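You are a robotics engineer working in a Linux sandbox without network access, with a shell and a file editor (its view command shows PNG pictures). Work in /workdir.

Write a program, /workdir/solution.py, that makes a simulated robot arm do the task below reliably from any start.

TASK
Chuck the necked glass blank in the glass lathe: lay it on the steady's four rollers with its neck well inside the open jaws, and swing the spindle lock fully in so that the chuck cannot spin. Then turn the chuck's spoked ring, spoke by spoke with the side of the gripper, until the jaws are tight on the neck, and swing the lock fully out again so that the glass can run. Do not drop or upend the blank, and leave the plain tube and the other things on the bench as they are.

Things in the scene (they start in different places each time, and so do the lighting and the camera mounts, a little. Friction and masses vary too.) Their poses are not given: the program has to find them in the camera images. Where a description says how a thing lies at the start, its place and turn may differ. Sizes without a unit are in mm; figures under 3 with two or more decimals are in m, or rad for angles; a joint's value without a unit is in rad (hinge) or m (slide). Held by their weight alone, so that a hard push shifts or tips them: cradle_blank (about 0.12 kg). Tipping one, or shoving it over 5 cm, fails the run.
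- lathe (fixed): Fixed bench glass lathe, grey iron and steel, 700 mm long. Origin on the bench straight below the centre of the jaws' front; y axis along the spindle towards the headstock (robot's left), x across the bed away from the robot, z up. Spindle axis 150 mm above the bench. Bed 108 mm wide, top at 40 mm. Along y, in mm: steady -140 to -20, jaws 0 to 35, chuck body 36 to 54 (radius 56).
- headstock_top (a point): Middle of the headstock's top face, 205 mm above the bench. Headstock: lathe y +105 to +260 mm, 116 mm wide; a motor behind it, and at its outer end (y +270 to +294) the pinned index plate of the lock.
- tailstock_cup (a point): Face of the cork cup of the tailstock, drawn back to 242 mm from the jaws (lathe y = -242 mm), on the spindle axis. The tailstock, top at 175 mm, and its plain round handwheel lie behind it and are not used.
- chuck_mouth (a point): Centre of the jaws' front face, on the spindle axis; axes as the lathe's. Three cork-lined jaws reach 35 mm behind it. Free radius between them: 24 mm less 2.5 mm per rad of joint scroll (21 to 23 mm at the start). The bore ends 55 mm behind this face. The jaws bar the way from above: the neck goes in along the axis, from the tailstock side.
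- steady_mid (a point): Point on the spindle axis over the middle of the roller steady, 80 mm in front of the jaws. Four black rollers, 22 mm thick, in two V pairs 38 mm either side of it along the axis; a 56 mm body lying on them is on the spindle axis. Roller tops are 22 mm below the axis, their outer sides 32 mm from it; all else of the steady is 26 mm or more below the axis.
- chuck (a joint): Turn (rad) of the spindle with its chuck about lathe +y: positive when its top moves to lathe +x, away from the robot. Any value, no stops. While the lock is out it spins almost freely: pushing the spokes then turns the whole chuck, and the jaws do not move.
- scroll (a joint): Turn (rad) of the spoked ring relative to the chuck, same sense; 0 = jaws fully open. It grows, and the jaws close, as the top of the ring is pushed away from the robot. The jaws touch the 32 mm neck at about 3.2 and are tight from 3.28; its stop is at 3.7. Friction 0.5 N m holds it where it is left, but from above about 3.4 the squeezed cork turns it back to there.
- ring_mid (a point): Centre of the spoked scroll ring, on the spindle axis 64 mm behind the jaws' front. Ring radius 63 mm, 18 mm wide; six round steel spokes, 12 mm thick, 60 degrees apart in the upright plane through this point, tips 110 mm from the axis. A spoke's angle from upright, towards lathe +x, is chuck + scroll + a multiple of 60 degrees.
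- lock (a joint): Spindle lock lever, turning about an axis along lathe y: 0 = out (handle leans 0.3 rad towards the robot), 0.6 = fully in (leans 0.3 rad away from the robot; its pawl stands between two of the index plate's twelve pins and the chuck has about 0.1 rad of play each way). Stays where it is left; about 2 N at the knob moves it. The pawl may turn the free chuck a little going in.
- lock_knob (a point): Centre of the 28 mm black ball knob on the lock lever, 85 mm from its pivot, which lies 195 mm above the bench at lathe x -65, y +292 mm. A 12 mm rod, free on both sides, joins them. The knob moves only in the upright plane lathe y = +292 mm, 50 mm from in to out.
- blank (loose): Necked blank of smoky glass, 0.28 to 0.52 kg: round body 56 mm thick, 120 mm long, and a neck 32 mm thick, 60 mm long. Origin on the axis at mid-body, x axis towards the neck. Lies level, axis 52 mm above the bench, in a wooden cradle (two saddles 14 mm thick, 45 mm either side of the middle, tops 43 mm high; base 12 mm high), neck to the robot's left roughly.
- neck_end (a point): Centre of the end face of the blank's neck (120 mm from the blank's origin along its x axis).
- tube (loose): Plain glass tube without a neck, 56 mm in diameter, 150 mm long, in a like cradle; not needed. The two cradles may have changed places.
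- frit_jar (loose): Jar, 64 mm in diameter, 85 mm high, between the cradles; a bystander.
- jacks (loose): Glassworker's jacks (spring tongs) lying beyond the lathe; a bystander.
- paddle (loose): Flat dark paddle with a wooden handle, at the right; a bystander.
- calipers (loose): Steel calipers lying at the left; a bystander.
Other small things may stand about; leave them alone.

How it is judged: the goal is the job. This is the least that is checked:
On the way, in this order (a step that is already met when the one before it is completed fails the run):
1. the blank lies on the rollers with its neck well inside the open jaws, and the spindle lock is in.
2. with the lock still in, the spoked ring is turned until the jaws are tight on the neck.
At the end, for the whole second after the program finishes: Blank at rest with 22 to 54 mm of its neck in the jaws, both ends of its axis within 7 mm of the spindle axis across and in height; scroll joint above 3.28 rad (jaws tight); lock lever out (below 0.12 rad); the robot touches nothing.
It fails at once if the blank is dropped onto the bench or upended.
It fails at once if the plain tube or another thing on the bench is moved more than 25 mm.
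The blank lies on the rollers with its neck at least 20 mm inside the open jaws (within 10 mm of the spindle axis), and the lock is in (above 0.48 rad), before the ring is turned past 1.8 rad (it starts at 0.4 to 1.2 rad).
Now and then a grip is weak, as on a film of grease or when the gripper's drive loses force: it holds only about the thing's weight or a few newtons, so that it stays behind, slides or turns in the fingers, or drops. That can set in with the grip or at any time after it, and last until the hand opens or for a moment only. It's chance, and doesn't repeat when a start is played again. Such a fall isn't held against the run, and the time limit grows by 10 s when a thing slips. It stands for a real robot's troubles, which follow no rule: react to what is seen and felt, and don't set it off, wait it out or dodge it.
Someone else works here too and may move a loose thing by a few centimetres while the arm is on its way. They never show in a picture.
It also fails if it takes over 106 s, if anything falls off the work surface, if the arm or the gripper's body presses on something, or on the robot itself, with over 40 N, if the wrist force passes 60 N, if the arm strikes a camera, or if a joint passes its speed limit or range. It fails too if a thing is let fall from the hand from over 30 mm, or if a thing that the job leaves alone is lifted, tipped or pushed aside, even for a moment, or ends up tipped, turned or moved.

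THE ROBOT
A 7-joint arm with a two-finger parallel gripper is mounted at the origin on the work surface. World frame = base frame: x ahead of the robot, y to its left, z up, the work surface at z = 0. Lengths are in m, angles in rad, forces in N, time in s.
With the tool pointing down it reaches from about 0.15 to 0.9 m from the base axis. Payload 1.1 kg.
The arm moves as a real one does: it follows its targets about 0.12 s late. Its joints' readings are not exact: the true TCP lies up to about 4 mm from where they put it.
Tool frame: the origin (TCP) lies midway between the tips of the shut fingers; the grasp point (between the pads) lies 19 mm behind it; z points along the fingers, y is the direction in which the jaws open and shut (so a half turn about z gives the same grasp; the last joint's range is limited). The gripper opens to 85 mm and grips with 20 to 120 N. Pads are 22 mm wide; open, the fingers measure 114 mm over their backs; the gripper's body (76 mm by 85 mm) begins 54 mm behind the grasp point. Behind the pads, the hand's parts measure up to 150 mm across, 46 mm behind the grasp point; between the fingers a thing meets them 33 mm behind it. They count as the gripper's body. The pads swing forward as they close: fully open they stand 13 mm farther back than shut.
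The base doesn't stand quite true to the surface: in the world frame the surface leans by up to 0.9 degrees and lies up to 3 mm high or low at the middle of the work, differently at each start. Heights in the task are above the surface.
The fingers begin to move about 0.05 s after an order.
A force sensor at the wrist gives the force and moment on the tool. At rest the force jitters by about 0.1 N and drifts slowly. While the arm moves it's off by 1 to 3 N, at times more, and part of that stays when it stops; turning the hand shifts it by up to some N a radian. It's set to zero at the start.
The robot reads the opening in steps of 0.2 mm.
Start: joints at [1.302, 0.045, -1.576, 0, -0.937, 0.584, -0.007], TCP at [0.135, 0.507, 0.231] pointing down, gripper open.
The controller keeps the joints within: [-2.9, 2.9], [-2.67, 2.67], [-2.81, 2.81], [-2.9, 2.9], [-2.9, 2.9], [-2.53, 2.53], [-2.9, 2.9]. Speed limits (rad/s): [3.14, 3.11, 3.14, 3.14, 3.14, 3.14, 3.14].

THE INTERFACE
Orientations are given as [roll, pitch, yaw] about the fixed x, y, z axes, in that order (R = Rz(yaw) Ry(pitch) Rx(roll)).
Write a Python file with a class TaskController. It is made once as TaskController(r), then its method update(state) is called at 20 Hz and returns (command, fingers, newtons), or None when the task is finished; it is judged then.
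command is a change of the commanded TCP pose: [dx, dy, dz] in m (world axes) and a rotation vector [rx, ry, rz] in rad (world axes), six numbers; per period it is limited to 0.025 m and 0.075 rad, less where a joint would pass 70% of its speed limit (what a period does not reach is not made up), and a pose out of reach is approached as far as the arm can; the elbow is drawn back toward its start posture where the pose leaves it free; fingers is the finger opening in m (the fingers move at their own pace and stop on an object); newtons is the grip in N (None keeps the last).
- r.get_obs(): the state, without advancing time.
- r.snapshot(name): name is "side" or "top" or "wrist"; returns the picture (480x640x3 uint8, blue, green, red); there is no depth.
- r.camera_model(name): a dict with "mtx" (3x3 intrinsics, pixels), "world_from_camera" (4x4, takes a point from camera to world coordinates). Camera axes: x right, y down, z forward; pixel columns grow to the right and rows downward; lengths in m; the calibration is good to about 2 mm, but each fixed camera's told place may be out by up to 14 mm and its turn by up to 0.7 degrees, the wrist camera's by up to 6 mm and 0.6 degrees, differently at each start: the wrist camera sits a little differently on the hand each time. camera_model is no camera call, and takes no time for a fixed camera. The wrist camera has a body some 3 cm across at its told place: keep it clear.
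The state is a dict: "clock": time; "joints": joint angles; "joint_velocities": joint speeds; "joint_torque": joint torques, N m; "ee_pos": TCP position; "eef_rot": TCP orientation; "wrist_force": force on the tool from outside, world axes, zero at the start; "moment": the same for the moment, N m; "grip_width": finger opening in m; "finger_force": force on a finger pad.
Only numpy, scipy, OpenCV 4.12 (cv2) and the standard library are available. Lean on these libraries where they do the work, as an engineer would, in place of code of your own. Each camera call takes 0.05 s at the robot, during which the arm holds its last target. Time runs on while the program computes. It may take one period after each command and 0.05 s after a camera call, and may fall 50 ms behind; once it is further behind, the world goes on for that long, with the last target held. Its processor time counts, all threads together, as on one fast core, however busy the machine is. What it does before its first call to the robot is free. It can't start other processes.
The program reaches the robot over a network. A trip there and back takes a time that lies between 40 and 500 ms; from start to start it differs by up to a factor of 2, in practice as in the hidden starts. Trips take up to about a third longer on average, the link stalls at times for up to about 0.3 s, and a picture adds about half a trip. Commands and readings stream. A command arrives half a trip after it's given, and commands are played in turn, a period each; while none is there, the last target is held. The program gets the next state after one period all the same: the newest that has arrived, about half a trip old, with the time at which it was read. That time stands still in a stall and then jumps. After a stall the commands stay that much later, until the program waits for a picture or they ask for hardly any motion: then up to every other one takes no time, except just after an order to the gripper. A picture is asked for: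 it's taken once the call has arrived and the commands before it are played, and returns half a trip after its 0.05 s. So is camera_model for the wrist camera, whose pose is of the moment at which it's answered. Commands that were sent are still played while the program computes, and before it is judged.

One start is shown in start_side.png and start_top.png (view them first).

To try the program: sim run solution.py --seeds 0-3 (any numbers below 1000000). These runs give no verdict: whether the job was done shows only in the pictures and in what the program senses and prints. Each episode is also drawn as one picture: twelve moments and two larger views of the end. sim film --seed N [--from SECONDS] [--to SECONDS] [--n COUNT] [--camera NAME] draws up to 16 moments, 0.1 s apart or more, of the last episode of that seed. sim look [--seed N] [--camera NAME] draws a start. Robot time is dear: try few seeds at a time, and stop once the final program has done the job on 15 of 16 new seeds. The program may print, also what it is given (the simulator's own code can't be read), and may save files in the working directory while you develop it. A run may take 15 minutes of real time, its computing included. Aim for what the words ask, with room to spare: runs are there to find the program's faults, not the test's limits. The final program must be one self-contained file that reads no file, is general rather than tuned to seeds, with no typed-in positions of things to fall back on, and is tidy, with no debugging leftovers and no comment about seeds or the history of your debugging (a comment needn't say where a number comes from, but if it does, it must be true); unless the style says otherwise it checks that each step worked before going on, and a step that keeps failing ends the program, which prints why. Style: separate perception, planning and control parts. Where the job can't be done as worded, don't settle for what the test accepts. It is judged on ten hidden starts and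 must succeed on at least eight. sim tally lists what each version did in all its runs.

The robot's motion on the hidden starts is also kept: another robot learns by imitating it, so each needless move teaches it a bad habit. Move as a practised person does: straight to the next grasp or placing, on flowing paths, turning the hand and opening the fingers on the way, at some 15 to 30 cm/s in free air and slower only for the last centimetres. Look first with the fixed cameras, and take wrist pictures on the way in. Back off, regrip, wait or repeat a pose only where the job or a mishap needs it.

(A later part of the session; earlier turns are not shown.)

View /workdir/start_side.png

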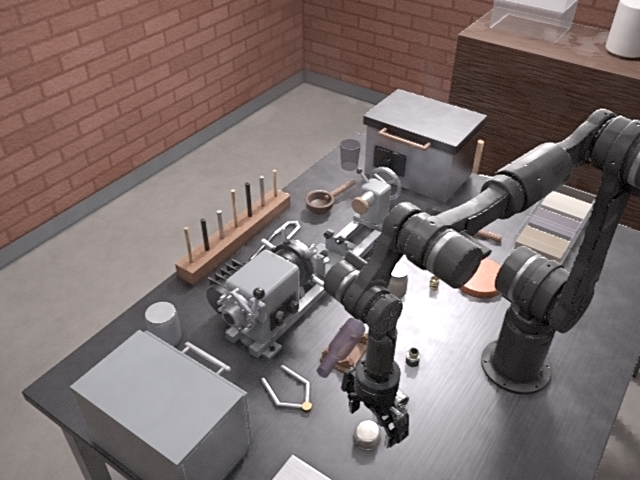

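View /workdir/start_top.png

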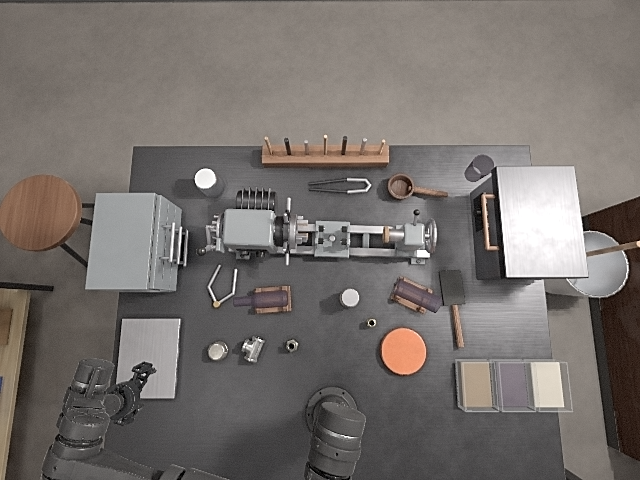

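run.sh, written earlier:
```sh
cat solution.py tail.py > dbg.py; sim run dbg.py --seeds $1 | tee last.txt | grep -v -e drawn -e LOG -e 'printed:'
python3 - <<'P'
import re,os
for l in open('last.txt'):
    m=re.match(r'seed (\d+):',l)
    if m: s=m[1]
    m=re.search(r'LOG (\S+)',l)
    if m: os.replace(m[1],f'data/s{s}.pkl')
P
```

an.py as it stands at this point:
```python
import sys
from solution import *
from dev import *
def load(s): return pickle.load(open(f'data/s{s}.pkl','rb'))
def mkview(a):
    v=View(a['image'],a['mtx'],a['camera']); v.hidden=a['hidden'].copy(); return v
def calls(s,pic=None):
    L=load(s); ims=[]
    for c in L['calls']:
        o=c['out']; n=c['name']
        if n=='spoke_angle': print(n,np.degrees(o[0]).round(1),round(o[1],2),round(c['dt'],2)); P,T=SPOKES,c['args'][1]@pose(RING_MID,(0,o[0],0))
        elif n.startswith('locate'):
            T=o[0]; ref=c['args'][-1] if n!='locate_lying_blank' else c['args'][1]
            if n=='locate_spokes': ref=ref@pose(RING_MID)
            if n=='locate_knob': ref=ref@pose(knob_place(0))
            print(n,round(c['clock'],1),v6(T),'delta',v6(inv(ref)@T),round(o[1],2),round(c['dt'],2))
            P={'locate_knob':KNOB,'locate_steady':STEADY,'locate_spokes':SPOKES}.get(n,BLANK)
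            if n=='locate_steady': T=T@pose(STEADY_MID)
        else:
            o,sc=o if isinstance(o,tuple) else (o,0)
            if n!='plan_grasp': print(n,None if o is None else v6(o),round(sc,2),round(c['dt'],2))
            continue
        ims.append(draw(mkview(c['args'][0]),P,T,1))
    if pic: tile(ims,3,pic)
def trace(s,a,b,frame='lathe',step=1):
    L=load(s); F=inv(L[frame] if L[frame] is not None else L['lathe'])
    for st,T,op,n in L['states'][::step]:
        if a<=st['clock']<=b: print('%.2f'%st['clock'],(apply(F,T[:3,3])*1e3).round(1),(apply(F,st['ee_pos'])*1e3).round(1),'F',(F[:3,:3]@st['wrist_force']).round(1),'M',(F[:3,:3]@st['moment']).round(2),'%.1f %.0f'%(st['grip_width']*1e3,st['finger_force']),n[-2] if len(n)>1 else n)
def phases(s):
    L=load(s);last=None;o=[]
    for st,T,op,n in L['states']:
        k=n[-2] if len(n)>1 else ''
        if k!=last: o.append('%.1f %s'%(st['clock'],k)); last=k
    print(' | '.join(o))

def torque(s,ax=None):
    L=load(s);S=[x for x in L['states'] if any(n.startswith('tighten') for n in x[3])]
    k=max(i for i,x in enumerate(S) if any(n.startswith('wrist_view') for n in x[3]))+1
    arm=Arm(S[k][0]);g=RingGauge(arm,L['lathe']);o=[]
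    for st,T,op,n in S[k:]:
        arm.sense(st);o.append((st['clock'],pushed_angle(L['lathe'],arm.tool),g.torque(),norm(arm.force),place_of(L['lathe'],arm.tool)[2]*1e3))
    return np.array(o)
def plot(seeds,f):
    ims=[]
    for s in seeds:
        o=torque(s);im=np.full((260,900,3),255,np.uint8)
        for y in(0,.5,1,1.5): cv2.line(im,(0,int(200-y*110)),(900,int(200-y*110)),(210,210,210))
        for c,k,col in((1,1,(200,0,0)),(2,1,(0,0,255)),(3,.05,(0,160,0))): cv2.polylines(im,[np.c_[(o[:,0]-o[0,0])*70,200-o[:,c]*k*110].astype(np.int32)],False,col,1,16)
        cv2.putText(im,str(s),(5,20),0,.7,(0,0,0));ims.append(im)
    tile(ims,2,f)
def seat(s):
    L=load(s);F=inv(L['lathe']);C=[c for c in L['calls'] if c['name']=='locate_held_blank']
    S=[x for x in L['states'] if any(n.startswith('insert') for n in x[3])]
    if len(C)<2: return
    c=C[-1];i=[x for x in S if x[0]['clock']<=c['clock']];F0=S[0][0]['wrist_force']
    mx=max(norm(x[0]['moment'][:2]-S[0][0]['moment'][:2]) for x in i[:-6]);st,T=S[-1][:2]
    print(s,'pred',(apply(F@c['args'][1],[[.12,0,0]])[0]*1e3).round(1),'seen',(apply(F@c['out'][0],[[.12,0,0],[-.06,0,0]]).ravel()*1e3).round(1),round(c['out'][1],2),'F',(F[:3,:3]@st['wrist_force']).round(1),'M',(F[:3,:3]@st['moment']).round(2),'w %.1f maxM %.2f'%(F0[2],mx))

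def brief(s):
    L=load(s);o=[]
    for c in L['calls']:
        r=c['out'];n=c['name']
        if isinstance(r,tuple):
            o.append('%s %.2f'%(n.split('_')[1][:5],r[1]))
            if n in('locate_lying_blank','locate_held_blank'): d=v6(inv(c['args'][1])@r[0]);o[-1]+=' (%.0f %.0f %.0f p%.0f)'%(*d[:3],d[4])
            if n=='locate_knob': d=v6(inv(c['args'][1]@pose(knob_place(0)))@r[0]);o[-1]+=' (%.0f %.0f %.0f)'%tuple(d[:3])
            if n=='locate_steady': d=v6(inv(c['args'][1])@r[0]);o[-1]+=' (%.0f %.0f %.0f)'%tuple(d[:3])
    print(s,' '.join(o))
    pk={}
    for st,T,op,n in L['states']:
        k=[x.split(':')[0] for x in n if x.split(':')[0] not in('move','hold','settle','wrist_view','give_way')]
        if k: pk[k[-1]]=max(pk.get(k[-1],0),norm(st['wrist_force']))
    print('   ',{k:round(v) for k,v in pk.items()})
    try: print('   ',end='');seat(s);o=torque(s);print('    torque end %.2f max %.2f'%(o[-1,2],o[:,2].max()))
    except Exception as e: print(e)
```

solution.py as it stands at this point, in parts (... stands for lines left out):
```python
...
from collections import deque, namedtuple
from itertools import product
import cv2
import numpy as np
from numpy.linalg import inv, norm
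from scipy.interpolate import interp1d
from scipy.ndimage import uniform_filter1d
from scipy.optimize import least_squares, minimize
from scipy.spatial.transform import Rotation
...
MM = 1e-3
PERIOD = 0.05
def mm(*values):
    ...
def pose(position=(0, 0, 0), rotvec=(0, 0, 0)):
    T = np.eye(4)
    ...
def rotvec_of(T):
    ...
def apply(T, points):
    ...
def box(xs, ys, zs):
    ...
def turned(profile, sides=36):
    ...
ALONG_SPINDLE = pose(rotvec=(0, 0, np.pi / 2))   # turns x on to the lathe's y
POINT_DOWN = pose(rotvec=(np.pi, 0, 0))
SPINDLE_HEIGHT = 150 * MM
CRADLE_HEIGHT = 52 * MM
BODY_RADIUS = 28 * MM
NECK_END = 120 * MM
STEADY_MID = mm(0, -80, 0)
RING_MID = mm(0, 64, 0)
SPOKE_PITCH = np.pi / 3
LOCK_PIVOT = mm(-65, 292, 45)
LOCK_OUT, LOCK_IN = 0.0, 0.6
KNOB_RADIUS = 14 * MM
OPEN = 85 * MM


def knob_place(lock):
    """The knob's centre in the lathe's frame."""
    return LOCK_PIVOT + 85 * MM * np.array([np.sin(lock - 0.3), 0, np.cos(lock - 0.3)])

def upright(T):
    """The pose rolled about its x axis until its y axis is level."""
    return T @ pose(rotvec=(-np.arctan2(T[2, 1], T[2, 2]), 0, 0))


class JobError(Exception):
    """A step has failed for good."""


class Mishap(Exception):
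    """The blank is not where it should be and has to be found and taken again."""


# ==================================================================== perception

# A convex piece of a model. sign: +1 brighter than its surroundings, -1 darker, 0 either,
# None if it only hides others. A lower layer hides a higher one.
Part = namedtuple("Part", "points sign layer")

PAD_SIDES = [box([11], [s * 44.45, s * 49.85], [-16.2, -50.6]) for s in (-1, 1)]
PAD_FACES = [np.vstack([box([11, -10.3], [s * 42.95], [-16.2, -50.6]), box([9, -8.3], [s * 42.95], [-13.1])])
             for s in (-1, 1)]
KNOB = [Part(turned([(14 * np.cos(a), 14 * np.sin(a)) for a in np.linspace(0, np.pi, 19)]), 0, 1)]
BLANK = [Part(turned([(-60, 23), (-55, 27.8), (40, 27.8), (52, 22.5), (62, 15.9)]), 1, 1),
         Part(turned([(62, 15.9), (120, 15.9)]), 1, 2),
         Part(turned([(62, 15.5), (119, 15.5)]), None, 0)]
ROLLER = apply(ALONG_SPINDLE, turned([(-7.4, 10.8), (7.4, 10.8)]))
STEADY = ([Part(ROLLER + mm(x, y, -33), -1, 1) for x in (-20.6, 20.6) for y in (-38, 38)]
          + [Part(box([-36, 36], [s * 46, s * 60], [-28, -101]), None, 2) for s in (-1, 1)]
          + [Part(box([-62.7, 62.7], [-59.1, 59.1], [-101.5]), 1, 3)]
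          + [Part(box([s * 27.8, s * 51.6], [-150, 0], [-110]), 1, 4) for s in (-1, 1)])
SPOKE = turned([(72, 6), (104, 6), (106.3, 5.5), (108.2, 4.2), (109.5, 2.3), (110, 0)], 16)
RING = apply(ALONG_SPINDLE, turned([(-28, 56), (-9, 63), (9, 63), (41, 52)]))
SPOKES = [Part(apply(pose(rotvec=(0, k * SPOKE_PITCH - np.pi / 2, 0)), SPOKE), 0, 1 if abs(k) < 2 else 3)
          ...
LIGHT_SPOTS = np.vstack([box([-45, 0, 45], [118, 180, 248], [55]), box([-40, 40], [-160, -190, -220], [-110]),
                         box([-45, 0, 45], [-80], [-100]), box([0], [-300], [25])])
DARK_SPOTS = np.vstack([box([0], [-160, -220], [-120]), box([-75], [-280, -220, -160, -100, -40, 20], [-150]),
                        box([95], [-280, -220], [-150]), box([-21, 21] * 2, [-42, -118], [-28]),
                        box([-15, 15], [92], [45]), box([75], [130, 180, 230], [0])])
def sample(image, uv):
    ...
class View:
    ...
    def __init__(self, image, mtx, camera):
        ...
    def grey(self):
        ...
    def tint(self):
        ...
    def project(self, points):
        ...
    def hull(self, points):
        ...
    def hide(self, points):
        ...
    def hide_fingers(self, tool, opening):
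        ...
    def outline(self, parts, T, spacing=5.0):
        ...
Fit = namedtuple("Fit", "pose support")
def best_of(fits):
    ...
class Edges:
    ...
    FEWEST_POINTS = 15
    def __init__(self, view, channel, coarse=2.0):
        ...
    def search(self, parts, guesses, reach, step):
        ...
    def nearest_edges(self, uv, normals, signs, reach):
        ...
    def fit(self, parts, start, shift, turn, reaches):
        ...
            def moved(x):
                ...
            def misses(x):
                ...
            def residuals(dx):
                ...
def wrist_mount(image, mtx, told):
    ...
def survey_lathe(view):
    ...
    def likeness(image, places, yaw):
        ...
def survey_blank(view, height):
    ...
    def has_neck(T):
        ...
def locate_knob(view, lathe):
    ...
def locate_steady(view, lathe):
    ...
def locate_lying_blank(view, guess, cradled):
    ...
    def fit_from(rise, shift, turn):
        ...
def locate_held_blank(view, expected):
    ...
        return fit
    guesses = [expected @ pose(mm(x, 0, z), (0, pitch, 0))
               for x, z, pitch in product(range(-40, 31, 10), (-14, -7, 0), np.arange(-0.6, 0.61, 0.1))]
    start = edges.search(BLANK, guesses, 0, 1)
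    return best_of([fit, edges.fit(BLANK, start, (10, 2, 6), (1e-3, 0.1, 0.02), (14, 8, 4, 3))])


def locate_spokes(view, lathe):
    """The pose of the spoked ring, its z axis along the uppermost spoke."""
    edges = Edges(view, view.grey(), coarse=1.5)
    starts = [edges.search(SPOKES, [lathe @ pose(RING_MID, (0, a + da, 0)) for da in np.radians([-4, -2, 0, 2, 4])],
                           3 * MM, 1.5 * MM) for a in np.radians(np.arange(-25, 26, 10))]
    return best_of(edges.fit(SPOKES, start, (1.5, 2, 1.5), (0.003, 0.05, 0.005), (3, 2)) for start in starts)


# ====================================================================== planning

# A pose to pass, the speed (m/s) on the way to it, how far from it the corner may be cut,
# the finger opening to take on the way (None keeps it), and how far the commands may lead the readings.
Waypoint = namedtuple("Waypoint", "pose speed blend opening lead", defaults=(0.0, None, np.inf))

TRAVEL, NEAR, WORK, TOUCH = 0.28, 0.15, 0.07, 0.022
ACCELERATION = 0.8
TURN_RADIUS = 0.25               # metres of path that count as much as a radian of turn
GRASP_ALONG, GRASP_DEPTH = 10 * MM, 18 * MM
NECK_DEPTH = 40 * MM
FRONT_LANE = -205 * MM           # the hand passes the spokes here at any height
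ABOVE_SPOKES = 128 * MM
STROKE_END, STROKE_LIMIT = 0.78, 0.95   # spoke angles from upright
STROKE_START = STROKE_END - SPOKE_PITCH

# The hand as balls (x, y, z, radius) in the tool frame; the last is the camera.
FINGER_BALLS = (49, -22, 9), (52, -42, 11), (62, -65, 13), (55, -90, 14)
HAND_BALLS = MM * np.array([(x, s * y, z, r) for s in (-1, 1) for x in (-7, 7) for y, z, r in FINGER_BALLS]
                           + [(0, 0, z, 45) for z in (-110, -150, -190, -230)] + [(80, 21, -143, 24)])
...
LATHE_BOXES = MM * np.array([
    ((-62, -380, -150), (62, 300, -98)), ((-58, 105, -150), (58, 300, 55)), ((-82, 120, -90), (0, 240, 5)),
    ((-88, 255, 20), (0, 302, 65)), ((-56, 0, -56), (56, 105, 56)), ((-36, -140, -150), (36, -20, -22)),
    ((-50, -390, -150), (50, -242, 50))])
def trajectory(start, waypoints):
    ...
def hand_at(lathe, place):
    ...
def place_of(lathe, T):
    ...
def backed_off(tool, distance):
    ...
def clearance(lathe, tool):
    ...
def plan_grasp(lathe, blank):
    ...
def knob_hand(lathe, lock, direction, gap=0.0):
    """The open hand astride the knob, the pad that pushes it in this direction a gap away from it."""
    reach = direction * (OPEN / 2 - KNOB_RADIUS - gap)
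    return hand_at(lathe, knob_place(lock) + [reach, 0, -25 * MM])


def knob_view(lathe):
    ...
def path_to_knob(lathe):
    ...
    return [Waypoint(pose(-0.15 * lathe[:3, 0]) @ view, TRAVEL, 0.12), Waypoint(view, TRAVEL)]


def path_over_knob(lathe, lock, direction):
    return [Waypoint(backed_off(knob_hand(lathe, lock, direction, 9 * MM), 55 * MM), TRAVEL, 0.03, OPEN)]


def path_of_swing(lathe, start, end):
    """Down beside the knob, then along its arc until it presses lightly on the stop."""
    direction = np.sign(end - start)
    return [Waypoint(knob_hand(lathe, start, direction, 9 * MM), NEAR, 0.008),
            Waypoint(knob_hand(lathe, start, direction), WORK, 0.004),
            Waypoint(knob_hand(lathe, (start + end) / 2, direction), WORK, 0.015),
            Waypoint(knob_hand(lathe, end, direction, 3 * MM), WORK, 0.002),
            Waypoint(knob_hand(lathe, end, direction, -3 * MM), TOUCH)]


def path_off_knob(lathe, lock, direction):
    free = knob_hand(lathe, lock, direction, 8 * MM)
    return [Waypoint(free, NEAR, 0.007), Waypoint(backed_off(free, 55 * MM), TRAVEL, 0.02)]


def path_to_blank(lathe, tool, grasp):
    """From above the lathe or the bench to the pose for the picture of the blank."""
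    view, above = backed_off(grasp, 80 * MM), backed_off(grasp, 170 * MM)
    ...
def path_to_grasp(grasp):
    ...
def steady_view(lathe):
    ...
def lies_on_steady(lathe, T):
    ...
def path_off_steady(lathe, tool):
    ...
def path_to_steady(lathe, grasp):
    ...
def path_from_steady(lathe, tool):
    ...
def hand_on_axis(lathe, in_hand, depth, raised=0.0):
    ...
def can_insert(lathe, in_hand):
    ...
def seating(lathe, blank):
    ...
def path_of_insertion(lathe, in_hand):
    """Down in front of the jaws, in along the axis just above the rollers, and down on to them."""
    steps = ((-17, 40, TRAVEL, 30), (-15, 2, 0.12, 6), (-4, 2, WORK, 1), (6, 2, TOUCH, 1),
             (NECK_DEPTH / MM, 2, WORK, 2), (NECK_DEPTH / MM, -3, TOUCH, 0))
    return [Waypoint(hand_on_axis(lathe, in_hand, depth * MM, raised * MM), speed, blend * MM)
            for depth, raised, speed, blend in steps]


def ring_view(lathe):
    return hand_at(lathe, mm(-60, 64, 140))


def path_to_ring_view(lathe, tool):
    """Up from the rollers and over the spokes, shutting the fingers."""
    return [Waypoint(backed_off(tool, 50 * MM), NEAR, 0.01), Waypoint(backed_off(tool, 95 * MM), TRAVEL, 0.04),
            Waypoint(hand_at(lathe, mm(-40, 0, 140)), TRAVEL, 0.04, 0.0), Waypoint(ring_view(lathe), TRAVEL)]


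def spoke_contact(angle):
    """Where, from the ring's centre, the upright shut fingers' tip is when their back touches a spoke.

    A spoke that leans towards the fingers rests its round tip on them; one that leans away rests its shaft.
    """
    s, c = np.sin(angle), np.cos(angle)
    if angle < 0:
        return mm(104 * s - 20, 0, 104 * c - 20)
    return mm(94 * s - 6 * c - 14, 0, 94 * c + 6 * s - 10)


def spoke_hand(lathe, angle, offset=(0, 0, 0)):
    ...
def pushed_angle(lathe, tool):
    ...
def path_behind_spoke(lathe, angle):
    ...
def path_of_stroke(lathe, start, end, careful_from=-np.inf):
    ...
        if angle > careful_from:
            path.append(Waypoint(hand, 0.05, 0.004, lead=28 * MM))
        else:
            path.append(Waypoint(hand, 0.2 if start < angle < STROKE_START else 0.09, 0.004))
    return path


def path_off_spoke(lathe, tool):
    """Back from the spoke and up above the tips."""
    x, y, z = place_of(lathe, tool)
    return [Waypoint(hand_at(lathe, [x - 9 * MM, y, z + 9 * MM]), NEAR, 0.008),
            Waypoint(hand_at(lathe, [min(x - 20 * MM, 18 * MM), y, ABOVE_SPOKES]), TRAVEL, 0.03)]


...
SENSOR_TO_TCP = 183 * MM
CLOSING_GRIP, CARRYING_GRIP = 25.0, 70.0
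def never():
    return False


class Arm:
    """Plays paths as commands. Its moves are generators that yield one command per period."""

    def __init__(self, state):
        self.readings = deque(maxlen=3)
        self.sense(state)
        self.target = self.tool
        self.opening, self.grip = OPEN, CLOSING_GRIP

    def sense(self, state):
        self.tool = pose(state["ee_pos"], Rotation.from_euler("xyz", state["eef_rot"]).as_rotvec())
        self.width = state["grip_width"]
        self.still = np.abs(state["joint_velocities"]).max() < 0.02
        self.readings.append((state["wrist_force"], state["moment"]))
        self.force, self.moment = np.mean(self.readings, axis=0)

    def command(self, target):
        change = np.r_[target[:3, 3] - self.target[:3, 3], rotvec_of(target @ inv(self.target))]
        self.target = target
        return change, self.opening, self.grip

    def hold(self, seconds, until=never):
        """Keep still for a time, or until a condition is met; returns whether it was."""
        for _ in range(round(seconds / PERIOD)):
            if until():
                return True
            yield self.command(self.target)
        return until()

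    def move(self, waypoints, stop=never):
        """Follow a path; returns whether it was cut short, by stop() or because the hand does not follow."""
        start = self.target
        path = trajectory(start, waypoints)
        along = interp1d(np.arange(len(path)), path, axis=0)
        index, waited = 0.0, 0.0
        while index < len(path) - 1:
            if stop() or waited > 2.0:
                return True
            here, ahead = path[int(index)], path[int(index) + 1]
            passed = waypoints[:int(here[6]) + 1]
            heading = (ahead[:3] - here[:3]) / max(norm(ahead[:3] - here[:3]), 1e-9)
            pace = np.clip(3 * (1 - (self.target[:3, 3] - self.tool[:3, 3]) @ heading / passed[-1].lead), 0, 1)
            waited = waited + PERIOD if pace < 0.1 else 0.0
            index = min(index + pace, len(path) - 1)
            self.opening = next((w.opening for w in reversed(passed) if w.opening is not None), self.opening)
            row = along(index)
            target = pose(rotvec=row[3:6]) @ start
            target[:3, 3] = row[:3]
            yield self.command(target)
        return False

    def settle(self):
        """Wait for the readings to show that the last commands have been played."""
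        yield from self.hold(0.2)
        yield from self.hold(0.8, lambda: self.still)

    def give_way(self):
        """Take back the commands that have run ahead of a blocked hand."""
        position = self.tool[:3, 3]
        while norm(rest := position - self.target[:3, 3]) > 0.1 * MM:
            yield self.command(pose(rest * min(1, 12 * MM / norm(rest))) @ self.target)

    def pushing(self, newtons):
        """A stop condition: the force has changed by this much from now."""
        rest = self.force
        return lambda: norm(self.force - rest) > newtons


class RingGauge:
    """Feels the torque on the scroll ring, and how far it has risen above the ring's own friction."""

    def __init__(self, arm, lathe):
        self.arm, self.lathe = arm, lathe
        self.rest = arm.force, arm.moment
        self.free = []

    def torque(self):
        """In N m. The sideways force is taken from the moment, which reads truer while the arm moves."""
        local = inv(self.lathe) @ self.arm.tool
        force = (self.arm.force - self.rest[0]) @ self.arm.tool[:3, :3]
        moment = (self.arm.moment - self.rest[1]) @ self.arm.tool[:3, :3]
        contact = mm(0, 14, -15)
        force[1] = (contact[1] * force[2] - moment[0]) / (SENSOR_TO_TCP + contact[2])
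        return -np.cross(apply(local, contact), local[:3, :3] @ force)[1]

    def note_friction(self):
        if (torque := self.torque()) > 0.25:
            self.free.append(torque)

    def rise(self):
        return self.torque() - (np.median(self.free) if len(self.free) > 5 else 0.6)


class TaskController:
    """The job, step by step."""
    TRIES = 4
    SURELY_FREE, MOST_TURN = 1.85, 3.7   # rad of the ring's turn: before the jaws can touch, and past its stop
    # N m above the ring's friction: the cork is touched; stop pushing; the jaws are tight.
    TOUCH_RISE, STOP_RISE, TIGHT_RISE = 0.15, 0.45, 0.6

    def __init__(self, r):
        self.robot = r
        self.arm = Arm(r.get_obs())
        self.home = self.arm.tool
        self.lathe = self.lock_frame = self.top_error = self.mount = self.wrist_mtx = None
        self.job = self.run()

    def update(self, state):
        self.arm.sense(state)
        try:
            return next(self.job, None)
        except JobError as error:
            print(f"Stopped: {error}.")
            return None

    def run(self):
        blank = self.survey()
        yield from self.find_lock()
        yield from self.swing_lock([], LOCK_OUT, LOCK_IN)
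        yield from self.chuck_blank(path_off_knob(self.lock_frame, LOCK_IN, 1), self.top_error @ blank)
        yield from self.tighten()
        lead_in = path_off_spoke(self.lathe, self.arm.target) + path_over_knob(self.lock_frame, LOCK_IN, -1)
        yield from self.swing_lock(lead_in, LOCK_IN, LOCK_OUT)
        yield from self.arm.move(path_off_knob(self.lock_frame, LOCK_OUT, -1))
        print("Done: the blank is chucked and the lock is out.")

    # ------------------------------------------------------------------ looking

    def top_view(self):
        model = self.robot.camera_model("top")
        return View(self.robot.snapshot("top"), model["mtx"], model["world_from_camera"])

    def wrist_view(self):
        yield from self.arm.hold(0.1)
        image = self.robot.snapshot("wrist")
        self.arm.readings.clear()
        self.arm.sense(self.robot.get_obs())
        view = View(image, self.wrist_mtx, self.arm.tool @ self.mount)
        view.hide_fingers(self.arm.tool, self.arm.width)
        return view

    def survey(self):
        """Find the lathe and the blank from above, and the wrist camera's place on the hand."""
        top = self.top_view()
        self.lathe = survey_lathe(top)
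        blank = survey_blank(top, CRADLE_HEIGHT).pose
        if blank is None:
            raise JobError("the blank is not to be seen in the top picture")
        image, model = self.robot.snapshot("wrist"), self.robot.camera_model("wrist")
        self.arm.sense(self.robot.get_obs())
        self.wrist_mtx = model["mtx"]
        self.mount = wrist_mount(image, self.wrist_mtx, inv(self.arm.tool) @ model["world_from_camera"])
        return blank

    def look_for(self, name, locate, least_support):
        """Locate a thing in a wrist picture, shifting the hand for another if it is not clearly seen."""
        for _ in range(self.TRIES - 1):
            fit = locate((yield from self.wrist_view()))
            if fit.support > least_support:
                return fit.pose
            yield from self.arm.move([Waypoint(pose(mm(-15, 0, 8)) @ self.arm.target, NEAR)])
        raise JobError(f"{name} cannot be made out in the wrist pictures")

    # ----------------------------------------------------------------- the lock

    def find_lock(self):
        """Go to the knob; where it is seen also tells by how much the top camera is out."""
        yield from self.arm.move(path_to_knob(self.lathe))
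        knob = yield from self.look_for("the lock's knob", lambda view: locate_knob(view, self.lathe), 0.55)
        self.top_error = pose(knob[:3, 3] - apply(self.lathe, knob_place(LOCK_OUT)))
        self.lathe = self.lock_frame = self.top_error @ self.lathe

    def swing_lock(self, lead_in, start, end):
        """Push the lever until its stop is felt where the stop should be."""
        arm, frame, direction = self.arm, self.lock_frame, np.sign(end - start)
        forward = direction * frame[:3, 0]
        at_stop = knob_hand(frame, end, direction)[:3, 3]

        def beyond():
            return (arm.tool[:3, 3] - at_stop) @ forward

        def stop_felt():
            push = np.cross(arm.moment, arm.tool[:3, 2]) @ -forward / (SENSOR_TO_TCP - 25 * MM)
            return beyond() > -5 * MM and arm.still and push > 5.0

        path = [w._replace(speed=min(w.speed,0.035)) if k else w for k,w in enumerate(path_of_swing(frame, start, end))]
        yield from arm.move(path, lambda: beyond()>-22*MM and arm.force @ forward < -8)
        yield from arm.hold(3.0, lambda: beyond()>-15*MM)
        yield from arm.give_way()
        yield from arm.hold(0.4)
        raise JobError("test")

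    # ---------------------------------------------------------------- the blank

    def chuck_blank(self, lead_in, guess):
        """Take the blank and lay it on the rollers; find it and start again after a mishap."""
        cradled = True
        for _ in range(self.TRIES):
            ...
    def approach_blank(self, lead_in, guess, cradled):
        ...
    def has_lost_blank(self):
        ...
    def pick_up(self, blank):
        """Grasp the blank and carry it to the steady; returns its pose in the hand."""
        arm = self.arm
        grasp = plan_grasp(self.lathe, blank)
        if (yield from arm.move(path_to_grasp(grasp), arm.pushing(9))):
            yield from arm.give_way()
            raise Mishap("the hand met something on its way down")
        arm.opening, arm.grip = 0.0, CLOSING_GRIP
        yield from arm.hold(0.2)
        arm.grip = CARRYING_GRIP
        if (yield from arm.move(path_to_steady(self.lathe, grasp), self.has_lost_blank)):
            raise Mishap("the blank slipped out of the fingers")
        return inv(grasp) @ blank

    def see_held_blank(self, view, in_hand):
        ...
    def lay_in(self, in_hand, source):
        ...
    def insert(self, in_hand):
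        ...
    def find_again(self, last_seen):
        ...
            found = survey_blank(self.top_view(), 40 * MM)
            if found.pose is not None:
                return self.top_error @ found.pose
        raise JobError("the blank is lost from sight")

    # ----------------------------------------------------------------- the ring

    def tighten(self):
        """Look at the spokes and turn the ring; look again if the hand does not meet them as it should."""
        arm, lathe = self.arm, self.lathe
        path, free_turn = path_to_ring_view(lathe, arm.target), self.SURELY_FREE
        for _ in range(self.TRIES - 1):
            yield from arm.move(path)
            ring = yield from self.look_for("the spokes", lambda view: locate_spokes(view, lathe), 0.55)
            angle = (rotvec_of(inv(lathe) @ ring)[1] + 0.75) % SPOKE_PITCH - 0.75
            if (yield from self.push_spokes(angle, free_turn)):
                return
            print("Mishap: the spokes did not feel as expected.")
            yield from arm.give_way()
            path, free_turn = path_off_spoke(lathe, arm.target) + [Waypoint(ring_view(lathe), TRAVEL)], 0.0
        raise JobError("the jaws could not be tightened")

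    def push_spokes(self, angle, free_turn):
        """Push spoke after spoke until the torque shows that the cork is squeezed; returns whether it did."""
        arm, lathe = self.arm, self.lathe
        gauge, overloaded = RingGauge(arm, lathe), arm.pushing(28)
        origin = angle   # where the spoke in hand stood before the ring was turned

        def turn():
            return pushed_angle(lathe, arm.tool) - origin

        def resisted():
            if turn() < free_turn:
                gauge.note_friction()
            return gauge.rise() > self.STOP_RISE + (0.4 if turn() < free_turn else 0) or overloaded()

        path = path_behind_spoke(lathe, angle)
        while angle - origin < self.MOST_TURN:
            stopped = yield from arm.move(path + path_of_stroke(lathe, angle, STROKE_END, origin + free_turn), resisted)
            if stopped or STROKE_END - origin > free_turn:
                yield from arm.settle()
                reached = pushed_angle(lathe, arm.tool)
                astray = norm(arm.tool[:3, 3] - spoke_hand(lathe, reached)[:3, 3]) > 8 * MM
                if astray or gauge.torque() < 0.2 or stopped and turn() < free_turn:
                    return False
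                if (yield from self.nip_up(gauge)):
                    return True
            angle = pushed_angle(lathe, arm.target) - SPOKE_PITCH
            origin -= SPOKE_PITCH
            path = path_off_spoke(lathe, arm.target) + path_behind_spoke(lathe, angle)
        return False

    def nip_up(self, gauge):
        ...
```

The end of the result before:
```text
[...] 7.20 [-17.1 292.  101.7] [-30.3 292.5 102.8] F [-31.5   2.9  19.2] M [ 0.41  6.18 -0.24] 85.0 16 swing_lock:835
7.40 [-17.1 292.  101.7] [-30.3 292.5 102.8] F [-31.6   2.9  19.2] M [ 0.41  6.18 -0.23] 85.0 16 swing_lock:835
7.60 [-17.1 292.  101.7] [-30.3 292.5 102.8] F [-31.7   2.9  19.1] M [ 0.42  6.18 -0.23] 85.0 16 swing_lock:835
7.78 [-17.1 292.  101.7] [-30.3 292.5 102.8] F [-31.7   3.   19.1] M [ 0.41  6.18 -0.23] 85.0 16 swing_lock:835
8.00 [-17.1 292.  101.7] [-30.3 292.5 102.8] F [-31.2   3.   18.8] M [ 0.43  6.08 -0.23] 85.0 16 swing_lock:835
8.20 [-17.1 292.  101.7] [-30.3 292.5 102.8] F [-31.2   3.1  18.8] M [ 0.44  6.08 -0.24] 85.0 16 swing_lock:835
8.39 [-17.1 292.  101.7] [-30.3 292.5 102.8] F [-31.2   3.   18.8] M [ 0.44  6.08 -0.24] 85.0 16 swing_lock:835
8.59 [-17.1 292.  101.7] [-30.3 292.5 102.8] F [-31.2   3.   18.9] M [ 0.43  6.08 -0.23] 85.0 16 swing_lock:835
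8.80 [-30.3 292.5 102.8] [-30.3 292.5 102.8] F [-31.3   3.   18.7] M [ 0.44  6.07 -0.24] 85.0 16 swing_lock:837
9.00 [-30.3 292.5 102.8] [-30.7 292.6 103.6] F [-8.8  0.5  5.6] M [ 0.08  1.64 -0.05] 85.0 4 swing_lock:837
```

```bash
cd /workdir; python3 - <<'E'
s=open('solution.py').read()
def rep(a,b):
    global s
    assert s.count(a)==1,(s.count(a),a); s=s.replace(a,b)
def between(a,b,new):
    global s
    i=s.index(a); j=s.index(b,i) if b else len(s); s=s[:i]+new+s[j:]
rep("[-62.7, 62.7], [-59.1, 59.1]","[-62.5, 62.5], [-59, 59]");rep("[s * 27.8, s * 51.6]","[s * 27.7, s * 51.4]")
rep("(14 * np.cos(a), 14 * np.sin(a))","(13.8 * np.cos(a), 13.8 * np.sin(a))")
rep("LOCK_OUT, LOCK_IN = 0.0, 0.6","LOCK_OUT, LOCK_ON_PIN, LOCK_IN = 0.0, 0.38, 0.6   # the pawl reaches the pins at the middle angle")
between("def path_of_swing","def path_off_knob",'''def path_of_swing(lathe, start, end):
    """Down beside the knob, then along its arc until it presses lightly on the stop.

    Going in, the hand is slow from where the pawl may land on a pin.
    """
    direction = np.sign(end - start)
    slow_from = max(start, LOCK_ON_PIN - 0.03) if end == LOCK_IN else LOCK_OUT + 0.04
    path = [Waypoint(knob_hand(lathe, start, direction, 9 * MM), NEAR, 0.008)]
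    path += [Waypoint(knob_hand(lathe, lock, direction), WORK, 0.004) for lock in np.linspace(start, slow_from, 3)]
    return path + [Waypoint(knob_hand(lathe, end, direction, -3 * MM), TOUCH, lead=16 * MM if end == LOCK_IN else np.inf)]


''')
rep('''def path_off_spoke(lathe''','''def path_of_nudge(lathe, angle):
    """Turn the free chuck by somewhat less than half the pitch of the pins, too slowly for it to run on."""
    return path_behind_spoke(lathe, angle) + [Waypoint(spoke_hand(lathe, angle, mm(-4, 0, 0)), WORK, 0.002),
                                              Waypoint(spoke_hand(lathe, angle + 0.2), 0.03)]


def path_off_spoke(lathe''')
between("def locate_spokes","# ====================================================================== planning",'''def locate_spokes(view, lathe, doubt):
    """The pose of the spoked ring, its z axis along the uppermost spoke; the lathe may be off by doubt (mm)."""
    edges = Edges(view, view.grey(), coarse=1.5)
    starts = [edges.search(SPOKES, [lathe @ pose(RING_MID, (0, a + da, 0)) for da in np.radians([-4, -2, 0, 2, 4])],
                           doubt * MM, 1.5 * MM) for a in np.radians(np.arange(-25, 26, 10))]
    return best_of(edges.fit(SPOKES, start, [doubt / 2] * 3, (0.003, 0.05, 0.005), (3, 2)) for start in starts)


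''')
rep('''        yield from self.swing_lock([], LOCK_OUT, LOCK_IN)
''','''        yield from self.lock_spindle()
''')
rep('''        lead_in = path_off_spoke(self.lathe, self.arm.target) + path_over_knob(self.lock_frame, LOCK_IN, -1)
        yield from self.swing_lock(lead_in, LOCK_IN, LOCK_OUT)
        yield from self.arm.move(path_off_knob(self.lock_frame, LOCK_OUT, -1))
''','''        yield from self.unlock_spindle()
''')
between("    def swing_lock","    # ---------------------------------------------------------------- the blank",'''    def lock_spindle(self):
        """Swing the lock in. If its pawl lands squarely on a pin, turn the chuck a little and swing again."""
        frame, lead_in, start = self.lock_frame, [], LOCK_OUT
        for _ in range(self.TRIES):
            if (yield from self.swing_lock(lead_in, start, LOCK_IN)):
                return
            print("Mishap: the lock's pawl stands on a pin.")
            start = LOCK_ON_PIN
            lathe, angle = yield from self.find_spoke(path_off_knob(frame, start, 1), 9)
            if (yield from self.arm.move(path_of_nudge(lathe, angle), self.arm.pushing(15))):
                yield from self.arm.give_way()
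            lead_in = path_off_spoke(lathe, self.arm.target) + path_over_knob(frame, start, 1)
        raise JobError("the lock does not go in")

    def unlock_spindle(self):
        frame = self.lock_frame
        lead_in = path_off_spoke(self.lathe, self.arm.target) + path_over_knob(frame, LOCK_IN, -1)
        for _ in range(self.TRIES):
            if (yield from self.swing_lock(lead_in, LOCK_IN, LOCK_OUT)):
                yield from self.arm.move(path_off_knob(frame, LOCK_OUT, -1))
                return
            lead_in = []
        raise JobError("the lock does not come out")

    def swing_lock(self, lead_in, start, end):
        """Push the lever; returns whether its stop is felt where the stop should be."""
        arm, frame, direction = self.arm, self.lock_frame, np.sign(end - start)
        forward = direction * frame[:3, 0]
        at_stop = knob_hand(frame, end, direction)[:3, 3]

        def to_go():
            return (at_stop - arm.tool[:3, 3]) @ forward

        def push():
            return np.cross(arm.tool[:3, 2], arm.moment) @ forward / (SENSOR_TO_TCP - KNOB_DEPTH)

        def stop_felt():
            return to_go() < 5 * MM and arm.still and push() > 5.0

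        yield from arm.move(lead_in + path_of_swing(frame, start, end),
                            lambda: push() > (9 if to_go() < 25 * MM else 18))
        for overlap in mm(3.5, 6, 8):
            if (yield from arm.hold(0.7, stop_felt)):
                return True
            if push() > 9:
                break
            yield from arm.move([Waypoint(knob_hand(frame, end, direction, -overlap), TOUCH)], lambda: push() > 12)
        yield from arm.give_way()
        return False

''')
rep("[reach, 0, -25 * MM]","[reach, 0, -KNOB_DEPTH]")
rep("NECK_DEPTH = 40 * MM\n","NECK_DEPTH = 40 * MM\nKNOB_DEPTH = 25 * MM             # of the knob's centre behind the TCP\n")
between("def ring_view","def spoke_contact",'''def path_off_blank(lathe, tool):
    """Up from the rollers and over the spokes, shutting the fingers."""
    return [Waypoint(backed_off(tool, 50 * MM), NEAR, 0.01), Waypoint(backed_off(tool, 95 * MM), TRAVEL, 0.04),
            Waypoint(hand_at(lathe, mm(-40, 0, 140)), TRAVEL, 0.04, SHUT)]


def path_to_ring_view(lathe):
    return [Waypoint(hand_at(lathe, mm(-60, 64, 140)), TRAVEL, 0, SHUT)]


''')
rep("OPEN = 85 * MM","OPEN, SHUT = 85 * MM, 0.0");rep("arm.opening, arm.grip = 0.0, CLOSING_GRIP","arm.opening, arm.grip = SHUT, CLOSING_GRIP")
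between("    def tighten(self)","    def push_spokes",'''    def find_spoke(self, lead_in, doubt):
        """Go above the ring; returns the lathe's pose as seen there and the angle of the spoke to push."""
        yield from self.arm.move(lead_in + path_to_ring_view(self.lathe))
        ring = yield from self.look_for("the spokes", lambda view: locate_spokes(view, self.lathe, doubt), 0.55)
        lathe = pose(ring[:3, 3] - apply(self.lathe, RING_MID)) @ self.lathe
        return lathe, (rotvec_of(inv(lathe) @ ring)[1] - FIRST_SPOKE) % SPOKE_PITCH + FIRST_SPOKE

    def tighten(self):
        """Look at the spokes and turn the ring; look again if the hand does not meet them as it should."""
        arm = self.arm
        lead_in, free_turn = path_off_blank(self.lathe, arm.target), self.SURELY_FREE
        for _ in range(self.TRIES - 1):
            self.lathe, angle = yield from self.find_spoke(lead_in, 3)
            if (yield from self.push_spokes(angle, free_turn)):
                return
            print("Mishap: the spokes did not feel as expected.")
            yield from arm.give_way()
            lead_in, free_turn = path_off_spoke(self.lathe, arm.target), 0.0
        raise JobError("the jaws could not be tightened")

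''')
rep("STROKE_END, STROKE_LIMIT = 0.78, 0.95   # spoke angles from upright","# Spoke angles from upright: the earliest at which one is taken, where a stroke ends, and how far it may go on.\nFIRST_SPOKE, STROKE_END, STROKE_LIMIT = -0.75, 0.78, 0.95")
open('solution.py','w').write(s)
t=open('an.py').read()
t=t.replace("ref=c['args'][-1] if n!='locate_lying_blank' else c['args'][1]","ref=c['args'][1]")
open('an.py','w').write(t)
E
sh run.sh 40; sh run.sh 46; python3 -c "
from an import *
for s in(40,46): calls(s,'a.png');brief(s);phases(s)
trace(46,4.6,13,'lock',3)"
```

```text
seed 40: ran (39.13 s, 0.63 s of it while the program computed)
  peaks (forces smoothed over 0.04 s; joint_speed as a share of its limit): {'wrist_N': 23.62, 'joint_speed': 0.33}
    Mishap: the lock's pawl stands on a pin.
    Done: the blank is chucked and the lock is out.
1 run
seed 46: ran (39.24 s, 0.63 s of it while the program computed)
  peaks (forces smoothed over 0.04 s; joint_speed as a share of its limit): {'wrist_N': 25.07, 'joint_speed': 0.32}
    Mishap: the lock's pawl stands on a pin.
    Done: the blank is chucked and the lock is out.
1 run
survey_lathe [619.2   32.78 150.     0.     0.    -3.23] 0 0.13
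survey_blank [ 455. -220.   52.    0.    0.   90.] 0.87 0.21
wrist_mount [  80.51   23.74 -147.52  -14.14  -13.83   89.35] 0 0.06
locate_knob 3.1 [569.06 345.84 272.51   0.     0.    -3.23] delta [22.45 17.74 -3.7   0.    0.   -0.  ] 0.92 0.02
locate_spokes 7.4 [640.13 112.23 146.56   0.36  15.84  -3.34] delta [-6.02 -1.24  0.26 -0.08 15.84 -0.14] 0.76 0.09
locate_lying_blank 15.9 [ 471.26 -210.     52.59    0.01   -0.01   89.06] delta [-6.45  7.15  4.28 -0.   -0.01 -0.94] 0.87 0.08
locate_held_blank 19.0 [534.84 -84.72 215.66  -0.38   0.34  86.73] delta [ 0.27 -0.09  0.17  0.    0.55 -0.01] 0.88 0.02
locate_steady 19.0 [633.36  48.01 147.81  -0.06   0.23  -3.88] delta [-9.17 -1.74  1.51 -0.07  0.23 -0.65] 0.75 0.05
locate_held_blank 21.6 [629.68 -31.49 147.45  -0.26   0.07  85.81] delta [-0.15  0.34 -0.72 -0.    0.22 -0.33] 0.78 0.01
locate_spokes 23.6 [640.61 112.22 147.65   0.74  26.79  -3.87] delta [ 2.89  0.55 -0.07 -0.1  26.56 -0.04] 0.82 0.05
40 blank 0.87 knob 0.93 (22 18 -4) spoke 0.76 lying 0.87 (-6 7 4 p-0) held 0.88 (0 -0 0 p1) stead 0.75 (-9 -2 2) held 0.78 (-0 0 -1 p0) spoke 0.82
    {'find_lock': 3, 'look_for': 2, 'swing_lock': 24, 'find_spoke': 23, 'lock_spindle': 4, 'approach_blank': 10, 'pick_up': 29, 'lay_in': 5, 'insert': 6, 'push_spokes': 12, 'unlock_spindle': 10}
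   40 pred [-0.9 40.   0.5] seen [  -0.5   39.9   -0.7   -1.5 -140.1   -0.2] 0.78 F [ 1.9 -0.3  5.5] M [-0.01 -0.36  0.01] w -3.8 maxM 0.18
    torque end 1.03 max 1.03
0.0 find_lock:823 | 3.0 wrist_view:789 | 3.1 swing_lock:867 | 4.9 swing_lock:870 | 5.6 swing_lock:875 | 5.7 find_spoke:1005 | 7.4 wrist_view:789 | 7.5 lock_spindle:837 | 9.4 swing_lock:867 | 12.4 swing_lock:870 | 12.5 approach_blank:902 | 15.9 wrist_view:789 | 16.0 pick_up:919 | 17.2 pick_up:923 | 17.4 pick_up:925 | 19.0 wrist_view:789 | 19.1 insert:963 | 21.6 wrist_view:789 | 21.7 insert:974 | 22.0 find_spoke:1005 | 23.6 wrist_view:789 | 23.7 push_spokes:1039 | 29.9 settle:711 | 29.9 settle:712 | 30.1 push_spokes:1039 | 33.7 settle:711 | 33.9 settle:712 | 33.9 swing_lock:867 | 36.8 swing_lock:870 | 37.0 unlock_spindle:847 | 37.7 
survey_lathe [598.6  -34.87 150.     0.     0.     1.85] 0 0.12
survey_blank [375. 215.  52.   0.   0. 110.] 0.87 0.22
wrist_mount [  76.12   20.21 -142.86  -14.26  -13.96   89.39] 0 0.06
locate_knob 3.2 [501.54 266.19 270.5   -0.    -0.     1.85] delta [ 2.84 12.04 -5.71 -0.   -0.   -0.  ] 0.98 0.03
locate_spokes 7.6 [595.13  39.27 145.1   -0.27  14.94   1.6 ] delta [-3.92 -1.83  0.8  -0.03 14.94 -0.24] 0.82 0.07
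locate_lying_blank 15.0 [373.04 222.86  44.29  -0.08   0.05 109.07] delta [-2.5   5.61 -2.    0.    0.08 -0.93] 0.94 0.08
locate_held_blank 19.3 [ 504.2  -167.41  215.18   -0.27    0.29   91.84] delta [-1.07  0.09  0.92 -0.    0.31  0.02] 0.8 0.02
locate_steady 19.3 [595.3  -24.73 148.08  -0.16  -0.09   1.45] delta [-5.82 -1.81  3.78 -0.16 -0.09 -0.4 ] 0.81 0.05
locate_held_blank 22.0 [ 597.19 -104.09  147.58   -0.28   -0.     91.44] delta [ 0.07  0.11 -0.21  0.    0.09 -0.02] 0.76 0.01
locate_spokes 24.1 [594.75  39.19 146.96  -0.47  26.62   1.27] delta [ 1.07 -0.08 -0.94  0.02 26.71 -0.12] 0.87 0.05
46 blank 0.87 knob 0.97 (3 12 -6) spoke 0.82 lying 0.94 (-2 6 -2 p0) held 0.80 (-1 0 1 p0) stead 0.81 (-6 -2 4) held 0.76 (0 0 -0 p0) spoke 0.87
    {'find_lock': 3, 'look_for': 2, 'swing_lock': 25, 'find_spoke': 25, 'lock_spindle': 3, 'approach_blank': 12, 'pick_up': 22, 'lay_in': 5, 'insert': 5, 'push_spokes': 17, 'unlock_spindle': 10}
   46 pred [-1.1 40.6  0.6] seen [  -1.2   40.7    0.2   -1.2 -139.3    0.3] 0.76 F [ 0.5 -0.2 -2. ] M [-0.01 -0.08  0.01] w -4.2 maxM 0.20
    torque end 1.40 max 1.40
0.0 find_lock:823 | 3.2 wrist_view:789 | 3.3 swing_lock:867 | 5.1 swing_lock:870 | 5.8 swing_lock:875 | 5.9 find_spoke:1005 | 7.6 wrist_view:789 | 7.7 lock_spindle:837 | 9.6 swing_lock:867 | 12.6 swing_lock:870 | 12.8 approach_blank:902 | 14.9 wrist_view:789 | 15.0 pick_up:919 | 16.3 pick_up:923 | 16.5 pick_up:925 | 19.2 wrist_view:789 | 19.3 insert:963 | 22.0 wrist_view:789 | 22.1 insert:974 | 22.5 find_spoke:1005 | 24.0 wrist_view:789 | 24.1 push_spokes:1039 | 30.5 settle:711 | 30.7 settle:712 | 30.7 push_spokes:1039 | 33.6 settle:711 | 33.8 settle:712 | 34.0 swing_lock:867 | 36.8 swing_lock:870 | 37.0 unlock_spindle:847 | 37.8 
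4.67 [-35.  292.  104.7] [-59.  293.4 100.4] F [-3.9 -0.9  2.4] M [ 0.07  0.67 -0.03] 85.0 2 swing_lock:867
4.81 [-26.7 292.  104. ] [-47.6 293.5 104.4] F [-2.5 -0.8  3.3] M [-0.07  0.55 -0.  ] 85.0 1 swing_lock:867
4.96 [-24.6 292.  103.7] [-36.1 293.2 105.4] F [-1.5  0.3  1. ] M [ 0.03  0.4  -0.02] 85.0 1 swing_lock:867
5.12 [-22.4 292.  103.4] [-30.4 292.9 104.6] F [-11.6   1.2   8.9] M [ 0.21  2.33 -0.09] 85.0 6 swing_lock:870
5.27 [-22.4 292.  103.4] [-30.3 292.9 104.3] F [-17.6   1.5  10.4] M [ 0.28  3.39 -0.12] 85.0 9 swing_lock:870
5.42 [-22.4 292.  103.4] [-30.3 292.9 104.1] F [-21.6   1.3  13.2] M [ 0.19  4.19 -0.12] 85.0 11 swing_lock:870
5.56 [-22.4 292.  103.4] [-30.3 292.9 104.1] F [-21.5   1.3  12.7] M [ 0.2   4.16 -0.14] 85.0 11 swing_lock:870
5.72 [-22.4 292.  103.4] [-30.3 292.9 104.1] F [-21.1   1.5  12.7] M [ 0.21  4.13 -0.13] 85.0 11 swing_lock:870
5.87 [-30.7 292.9 104.1] [-30.3 292.9 104.1] F [-21.1   1.3  12.4] M [ 0.21  4.1  -0.13] 85.0 11 find_spoke:1005
6.02 [-36.3 292.2 108.5] [-30.3 292.9 104.1] F [-21.1   1.3  12.4] M [ 0.22  4.08 -0.14] 85.0 11 find_spoke:1005
6.17 [-37.7 292.  126.7] [-30.7 293.1 104.5] F [-5.1 -1.3  4.4] M [-0.33  1.08  0.08] 85.0 3 find_spoke:1005
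6.32 [-38.  288.9 150. ] [-31.8 292.9 107.5] F [ 0.4 -0.7 -1. ] M [-0. -0.  0.] 85.0 0 find_spoke:1005
6.47 [-39.8 270.1 157.7] [-37.3 291.8 121.2] F [-0.2 -1.9 -1.3] M [-0.02  0.03  0.  ] 85.0 0 find_spoke:1005
6.60 [-43.  238.1 155.1] [-37.2 291.4 144. ] F [ 0.3  0.4 -0.7] M [ 0.05 -0.   -0.01] 85.0 0 find_spoke:1005
6.76 [-47.  196.9 151.5] [-37.9 277.1 159.7] F [0.9 0.4 0.1] M [ 0.04 -0.01  0.01] 85.0 0 find_spoke:1005
6.92 [-51.1 155.2 147.9] [-42.1 243.6 158.3] F [ 1.1  0.8 -1.5] M [ 0.03 -0.01 -0.  ] 67.0 0 find_spoke:1005
7.07 [-55.1 113.9 144.3] [-46.2 203.  154.6] F [-0.6 -0.7  0.7] M [-0.01  0.   -0.  ] 44.7 0 find_spoke:1005
7.22 [-58.3  81.1 141.5] [-50.3 161.2 151.2] F [-1.  -0.7 -0.5] M [-0.  0. -0.] 21.0 0 find_spoke:1005
7.37 [-59.8  66.  140.2] [-54.4 119.9 147.6] F [ 0.2 -0.6 -0.7] M [-0.01 -0.    0.  ] 0.2 0 find_spoke:1005
7.52 [-60.  64. 140.] [-57.9  85.4 144.7] F [-1.  -0.5  1. ] M [-0.07  0.02 -0.  ] 0.0 0 find_spoke:1005
7.67 [-59.6  64.  139.9] [-59.5  67.6 142.6] F [ 0.1 -1.2 -0.4] M [-0.04 -0.01  0.01] 0.0 0 lock_spindle:837
8.17 [-50.6  63.6 137.7] [-59.8  64.4 140.9] F [-0.  -0.4  0.2] M [ 0.   -0.   -0.01] 0.0 0 lock_spindle:837
8.32 [-27.9  62.7 129.3] [-59.8  64.4 140.9] F [-0.2  0.1  0.5] M [0.   0.01 0.02] 0.0 0 lock_spindle:837
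8.46 [-13.7  62.2 107.5] [-53.6  63.9 138.6] F [-0.9  0.8  0.8] M [-0.01  0.06  0.02] 0.0 0 lock_spindle:837
8.61 [-10.6  62.2  87.9] [-31.5  63.  131.5] F [-1.3 -0.8  0.1] M [-0.01 -0.03  0.  ] 0.0 0 lock_spindle:837
8.77 [-2.8 62.2 82.8] [-15.   62.3 110.9] F [-1.  -0.4  0.1] M [-0.   -0.04  0.  ] 0.0 0 lock_spindle:837
8.90 [ 2.9 62.2 81.6] [-10.6  62.2  93.5] F [-1.2  0.4 -0.5] M [ 0.01  0.   -0.  ] 0.0 0 lock_spindle:837
9.06 [ 7.3 62.2 80.5] [-6.1 62.2 82.5] F [-0.3  0.2 -0.8] M [-0.    0.01 -0.  ] 0.0 0 lock_spindle:837
9.21 [11.7 62.2 79.4] [ 1.6 62.2 80.9] F [-2.2  0.3 -1.2] M [-0.01  0.3  -0.02] -0.0 1 lock_spindle:837
9.37 [15.9 62.2 78.3] [ 7.4 62.2 81. ] F [-0.7 -0.4 -0.6] M [-0.02  0.08 -0.  ] -0.0 0 lock_spindle:837
9.51 [18.3 62.2 77.7] [11.3 62.4 80.2] F [-0.5  0.3 -0.1] M [-0.03  0.09  0.01] -0.0 0 lock_spindle:837
9.67 [17.3 62.2 78.9] [15.8 62.5 79. ] F [ 0.  -0.3 -0.6] M [-0.01  0.06 -0.01] -0.0 0 swing_lock:867
9.82 [ 9.3 62.2 90.7] [18.4 62.6 78.3] F [-0.8 -0.2 -0.1] M [-0.    0.04  0.  ] -0.0 0 swing_lock:867
9.96 [  1.6  65.9 115. ] [18.4 62.6 78.4] F [-0.1 -0.  -0.8] M [ 0. -0.  0.] 0.0 0 swing_lock:867
10.12 [ -5.2  86.6 131.3] [12.2 62.4 89.5] F [1.2 0.  0.9] M [ 0.   -0.01  0.  ] 0.0 0 swing_lock:867
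10.27 [-11.  120.6 136.7] [  1.8  64.6 111.5] F [ 0.  -0.6 -1. ] M [-0.07  0.02 -0.01] 0.0 0 swing_lock:867
10.42 [-17.6 161.5 142.2] [ -3.6  84.2 131.4] F [0.9 0.5 1.1] M [-0.04 -0.01 -0.01] 0.0 0 swing_lock:867
10.57 [-24.2 202.6 147.7] [-10.  117.9 137.4] F [-2.8 -0.2 -2.2] M [-0.03  0.   -0.01] 20.8 0 swing_lock:867
10.72 [-30.7 242.8 153.1] [-16.8 158.4 142.6] F [-0.2  0.4 -0.6] M [0.   0.01 0.  ] 43.1 0 swing_lock:867
10.86 [-35.7 273.3 155.1] [-23.3 197.3 150.5] F [-0.7 -2.2  1.3] M [-0.01  0.02  0.01] 64.2 0 swing_lock:867
11.00 [-38.5 290.4 138.7] [-30.1 235.2 156.7] F [-1.5  0.1  0.8] M [ 0.01  0.01 -0.  ] 83.2 0 swing_lock:867
11.17 [-38.7 292.  115.9] [-36.8 270.9 159. ] F [ 0.3 -0.1  0.6] M [ 0.04  0.   -0.01] 85.0 0 swing_lock:867
11.30 [-33.9 292.  105.2] [-37.8 288.6 148.9] F [-0.6  1.2  0.7] M [ 0.06 -0.    0.  ] 85.0 0 swing_lock:867
11.46 [-27.  292.  104.3] [-38.9 292.1 121.5] F [-1.5  0.2  0.1] M [-0.    0.    0.01] 85.0 0 swing_lock:867
11.61 [-24.6 292.  103.9] [-36.4 292.8 106.7] F [ 0.1  0.  -0.5] M [ 0.01 -0.   -0.01] 85.0 0 swing_lock:867
11.77 [-21.4 292.  103.4] [-29.4 292.7 102.4] F [-0.8 -0.7  1.6] M [-0.03  0.3   0.  ] 85.0 1 swing_lock:867
11.92 [-18.1 292.  102.8] [-25.2 292.7 103.5] F [-1.  -0.3 -1.1] M [ 0.02  0.16 -0.01] 85.0 1 swing_lock:867
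12.07 [-14.9 292.  102.3] [-21.7 292.7 103.8] F [-2.   0.2 -0.9] M [ 0.02  0.18 -0.01] 85.0 1 swing_lock:867
12.22 [-11.6 292.  101.7] [-18.3 292.6 103.6] F [-1.4  0.  -0.8] M [ 0.02  0.22 -0.01] 85.0 1 swing_lock:867
12.36 [ -9.3 292.  101.3] [-15.  292.6 103.3] F [-1.2 -0.3  1.2] M [-0.02  0.23  0.  ] 85.0 1 swing_lock:867
12.50 [ -8.4 292.  101.2] [-11.9 292.6 102.8] F [-1.1 -0.1  0.7] M [-0.03  0.23  0.01] 85.0 1 swing_lock:867
12.66 [ -8.4 292.  101.2] [-11.3 292.4 102.4] F [-7.8  1.5  5.9] M [ 0.3   1.62 -0.09] 85.0 4 swing_lock:870
12.82 [-10.  292.  101.2] [-11.3 292.5 102.3] F [-10.    1.1   6.9] M [ 0.23  1.97 -0.08] 85.0 5 approach_blank:902
12.97 [-18.4 292.  106.1] [-11.3 292.5 102.3] F [-9.9  1.3  6.6] M [ 0.24  1.96 -0.1 ] 85.0 5 approach_blank:902
```

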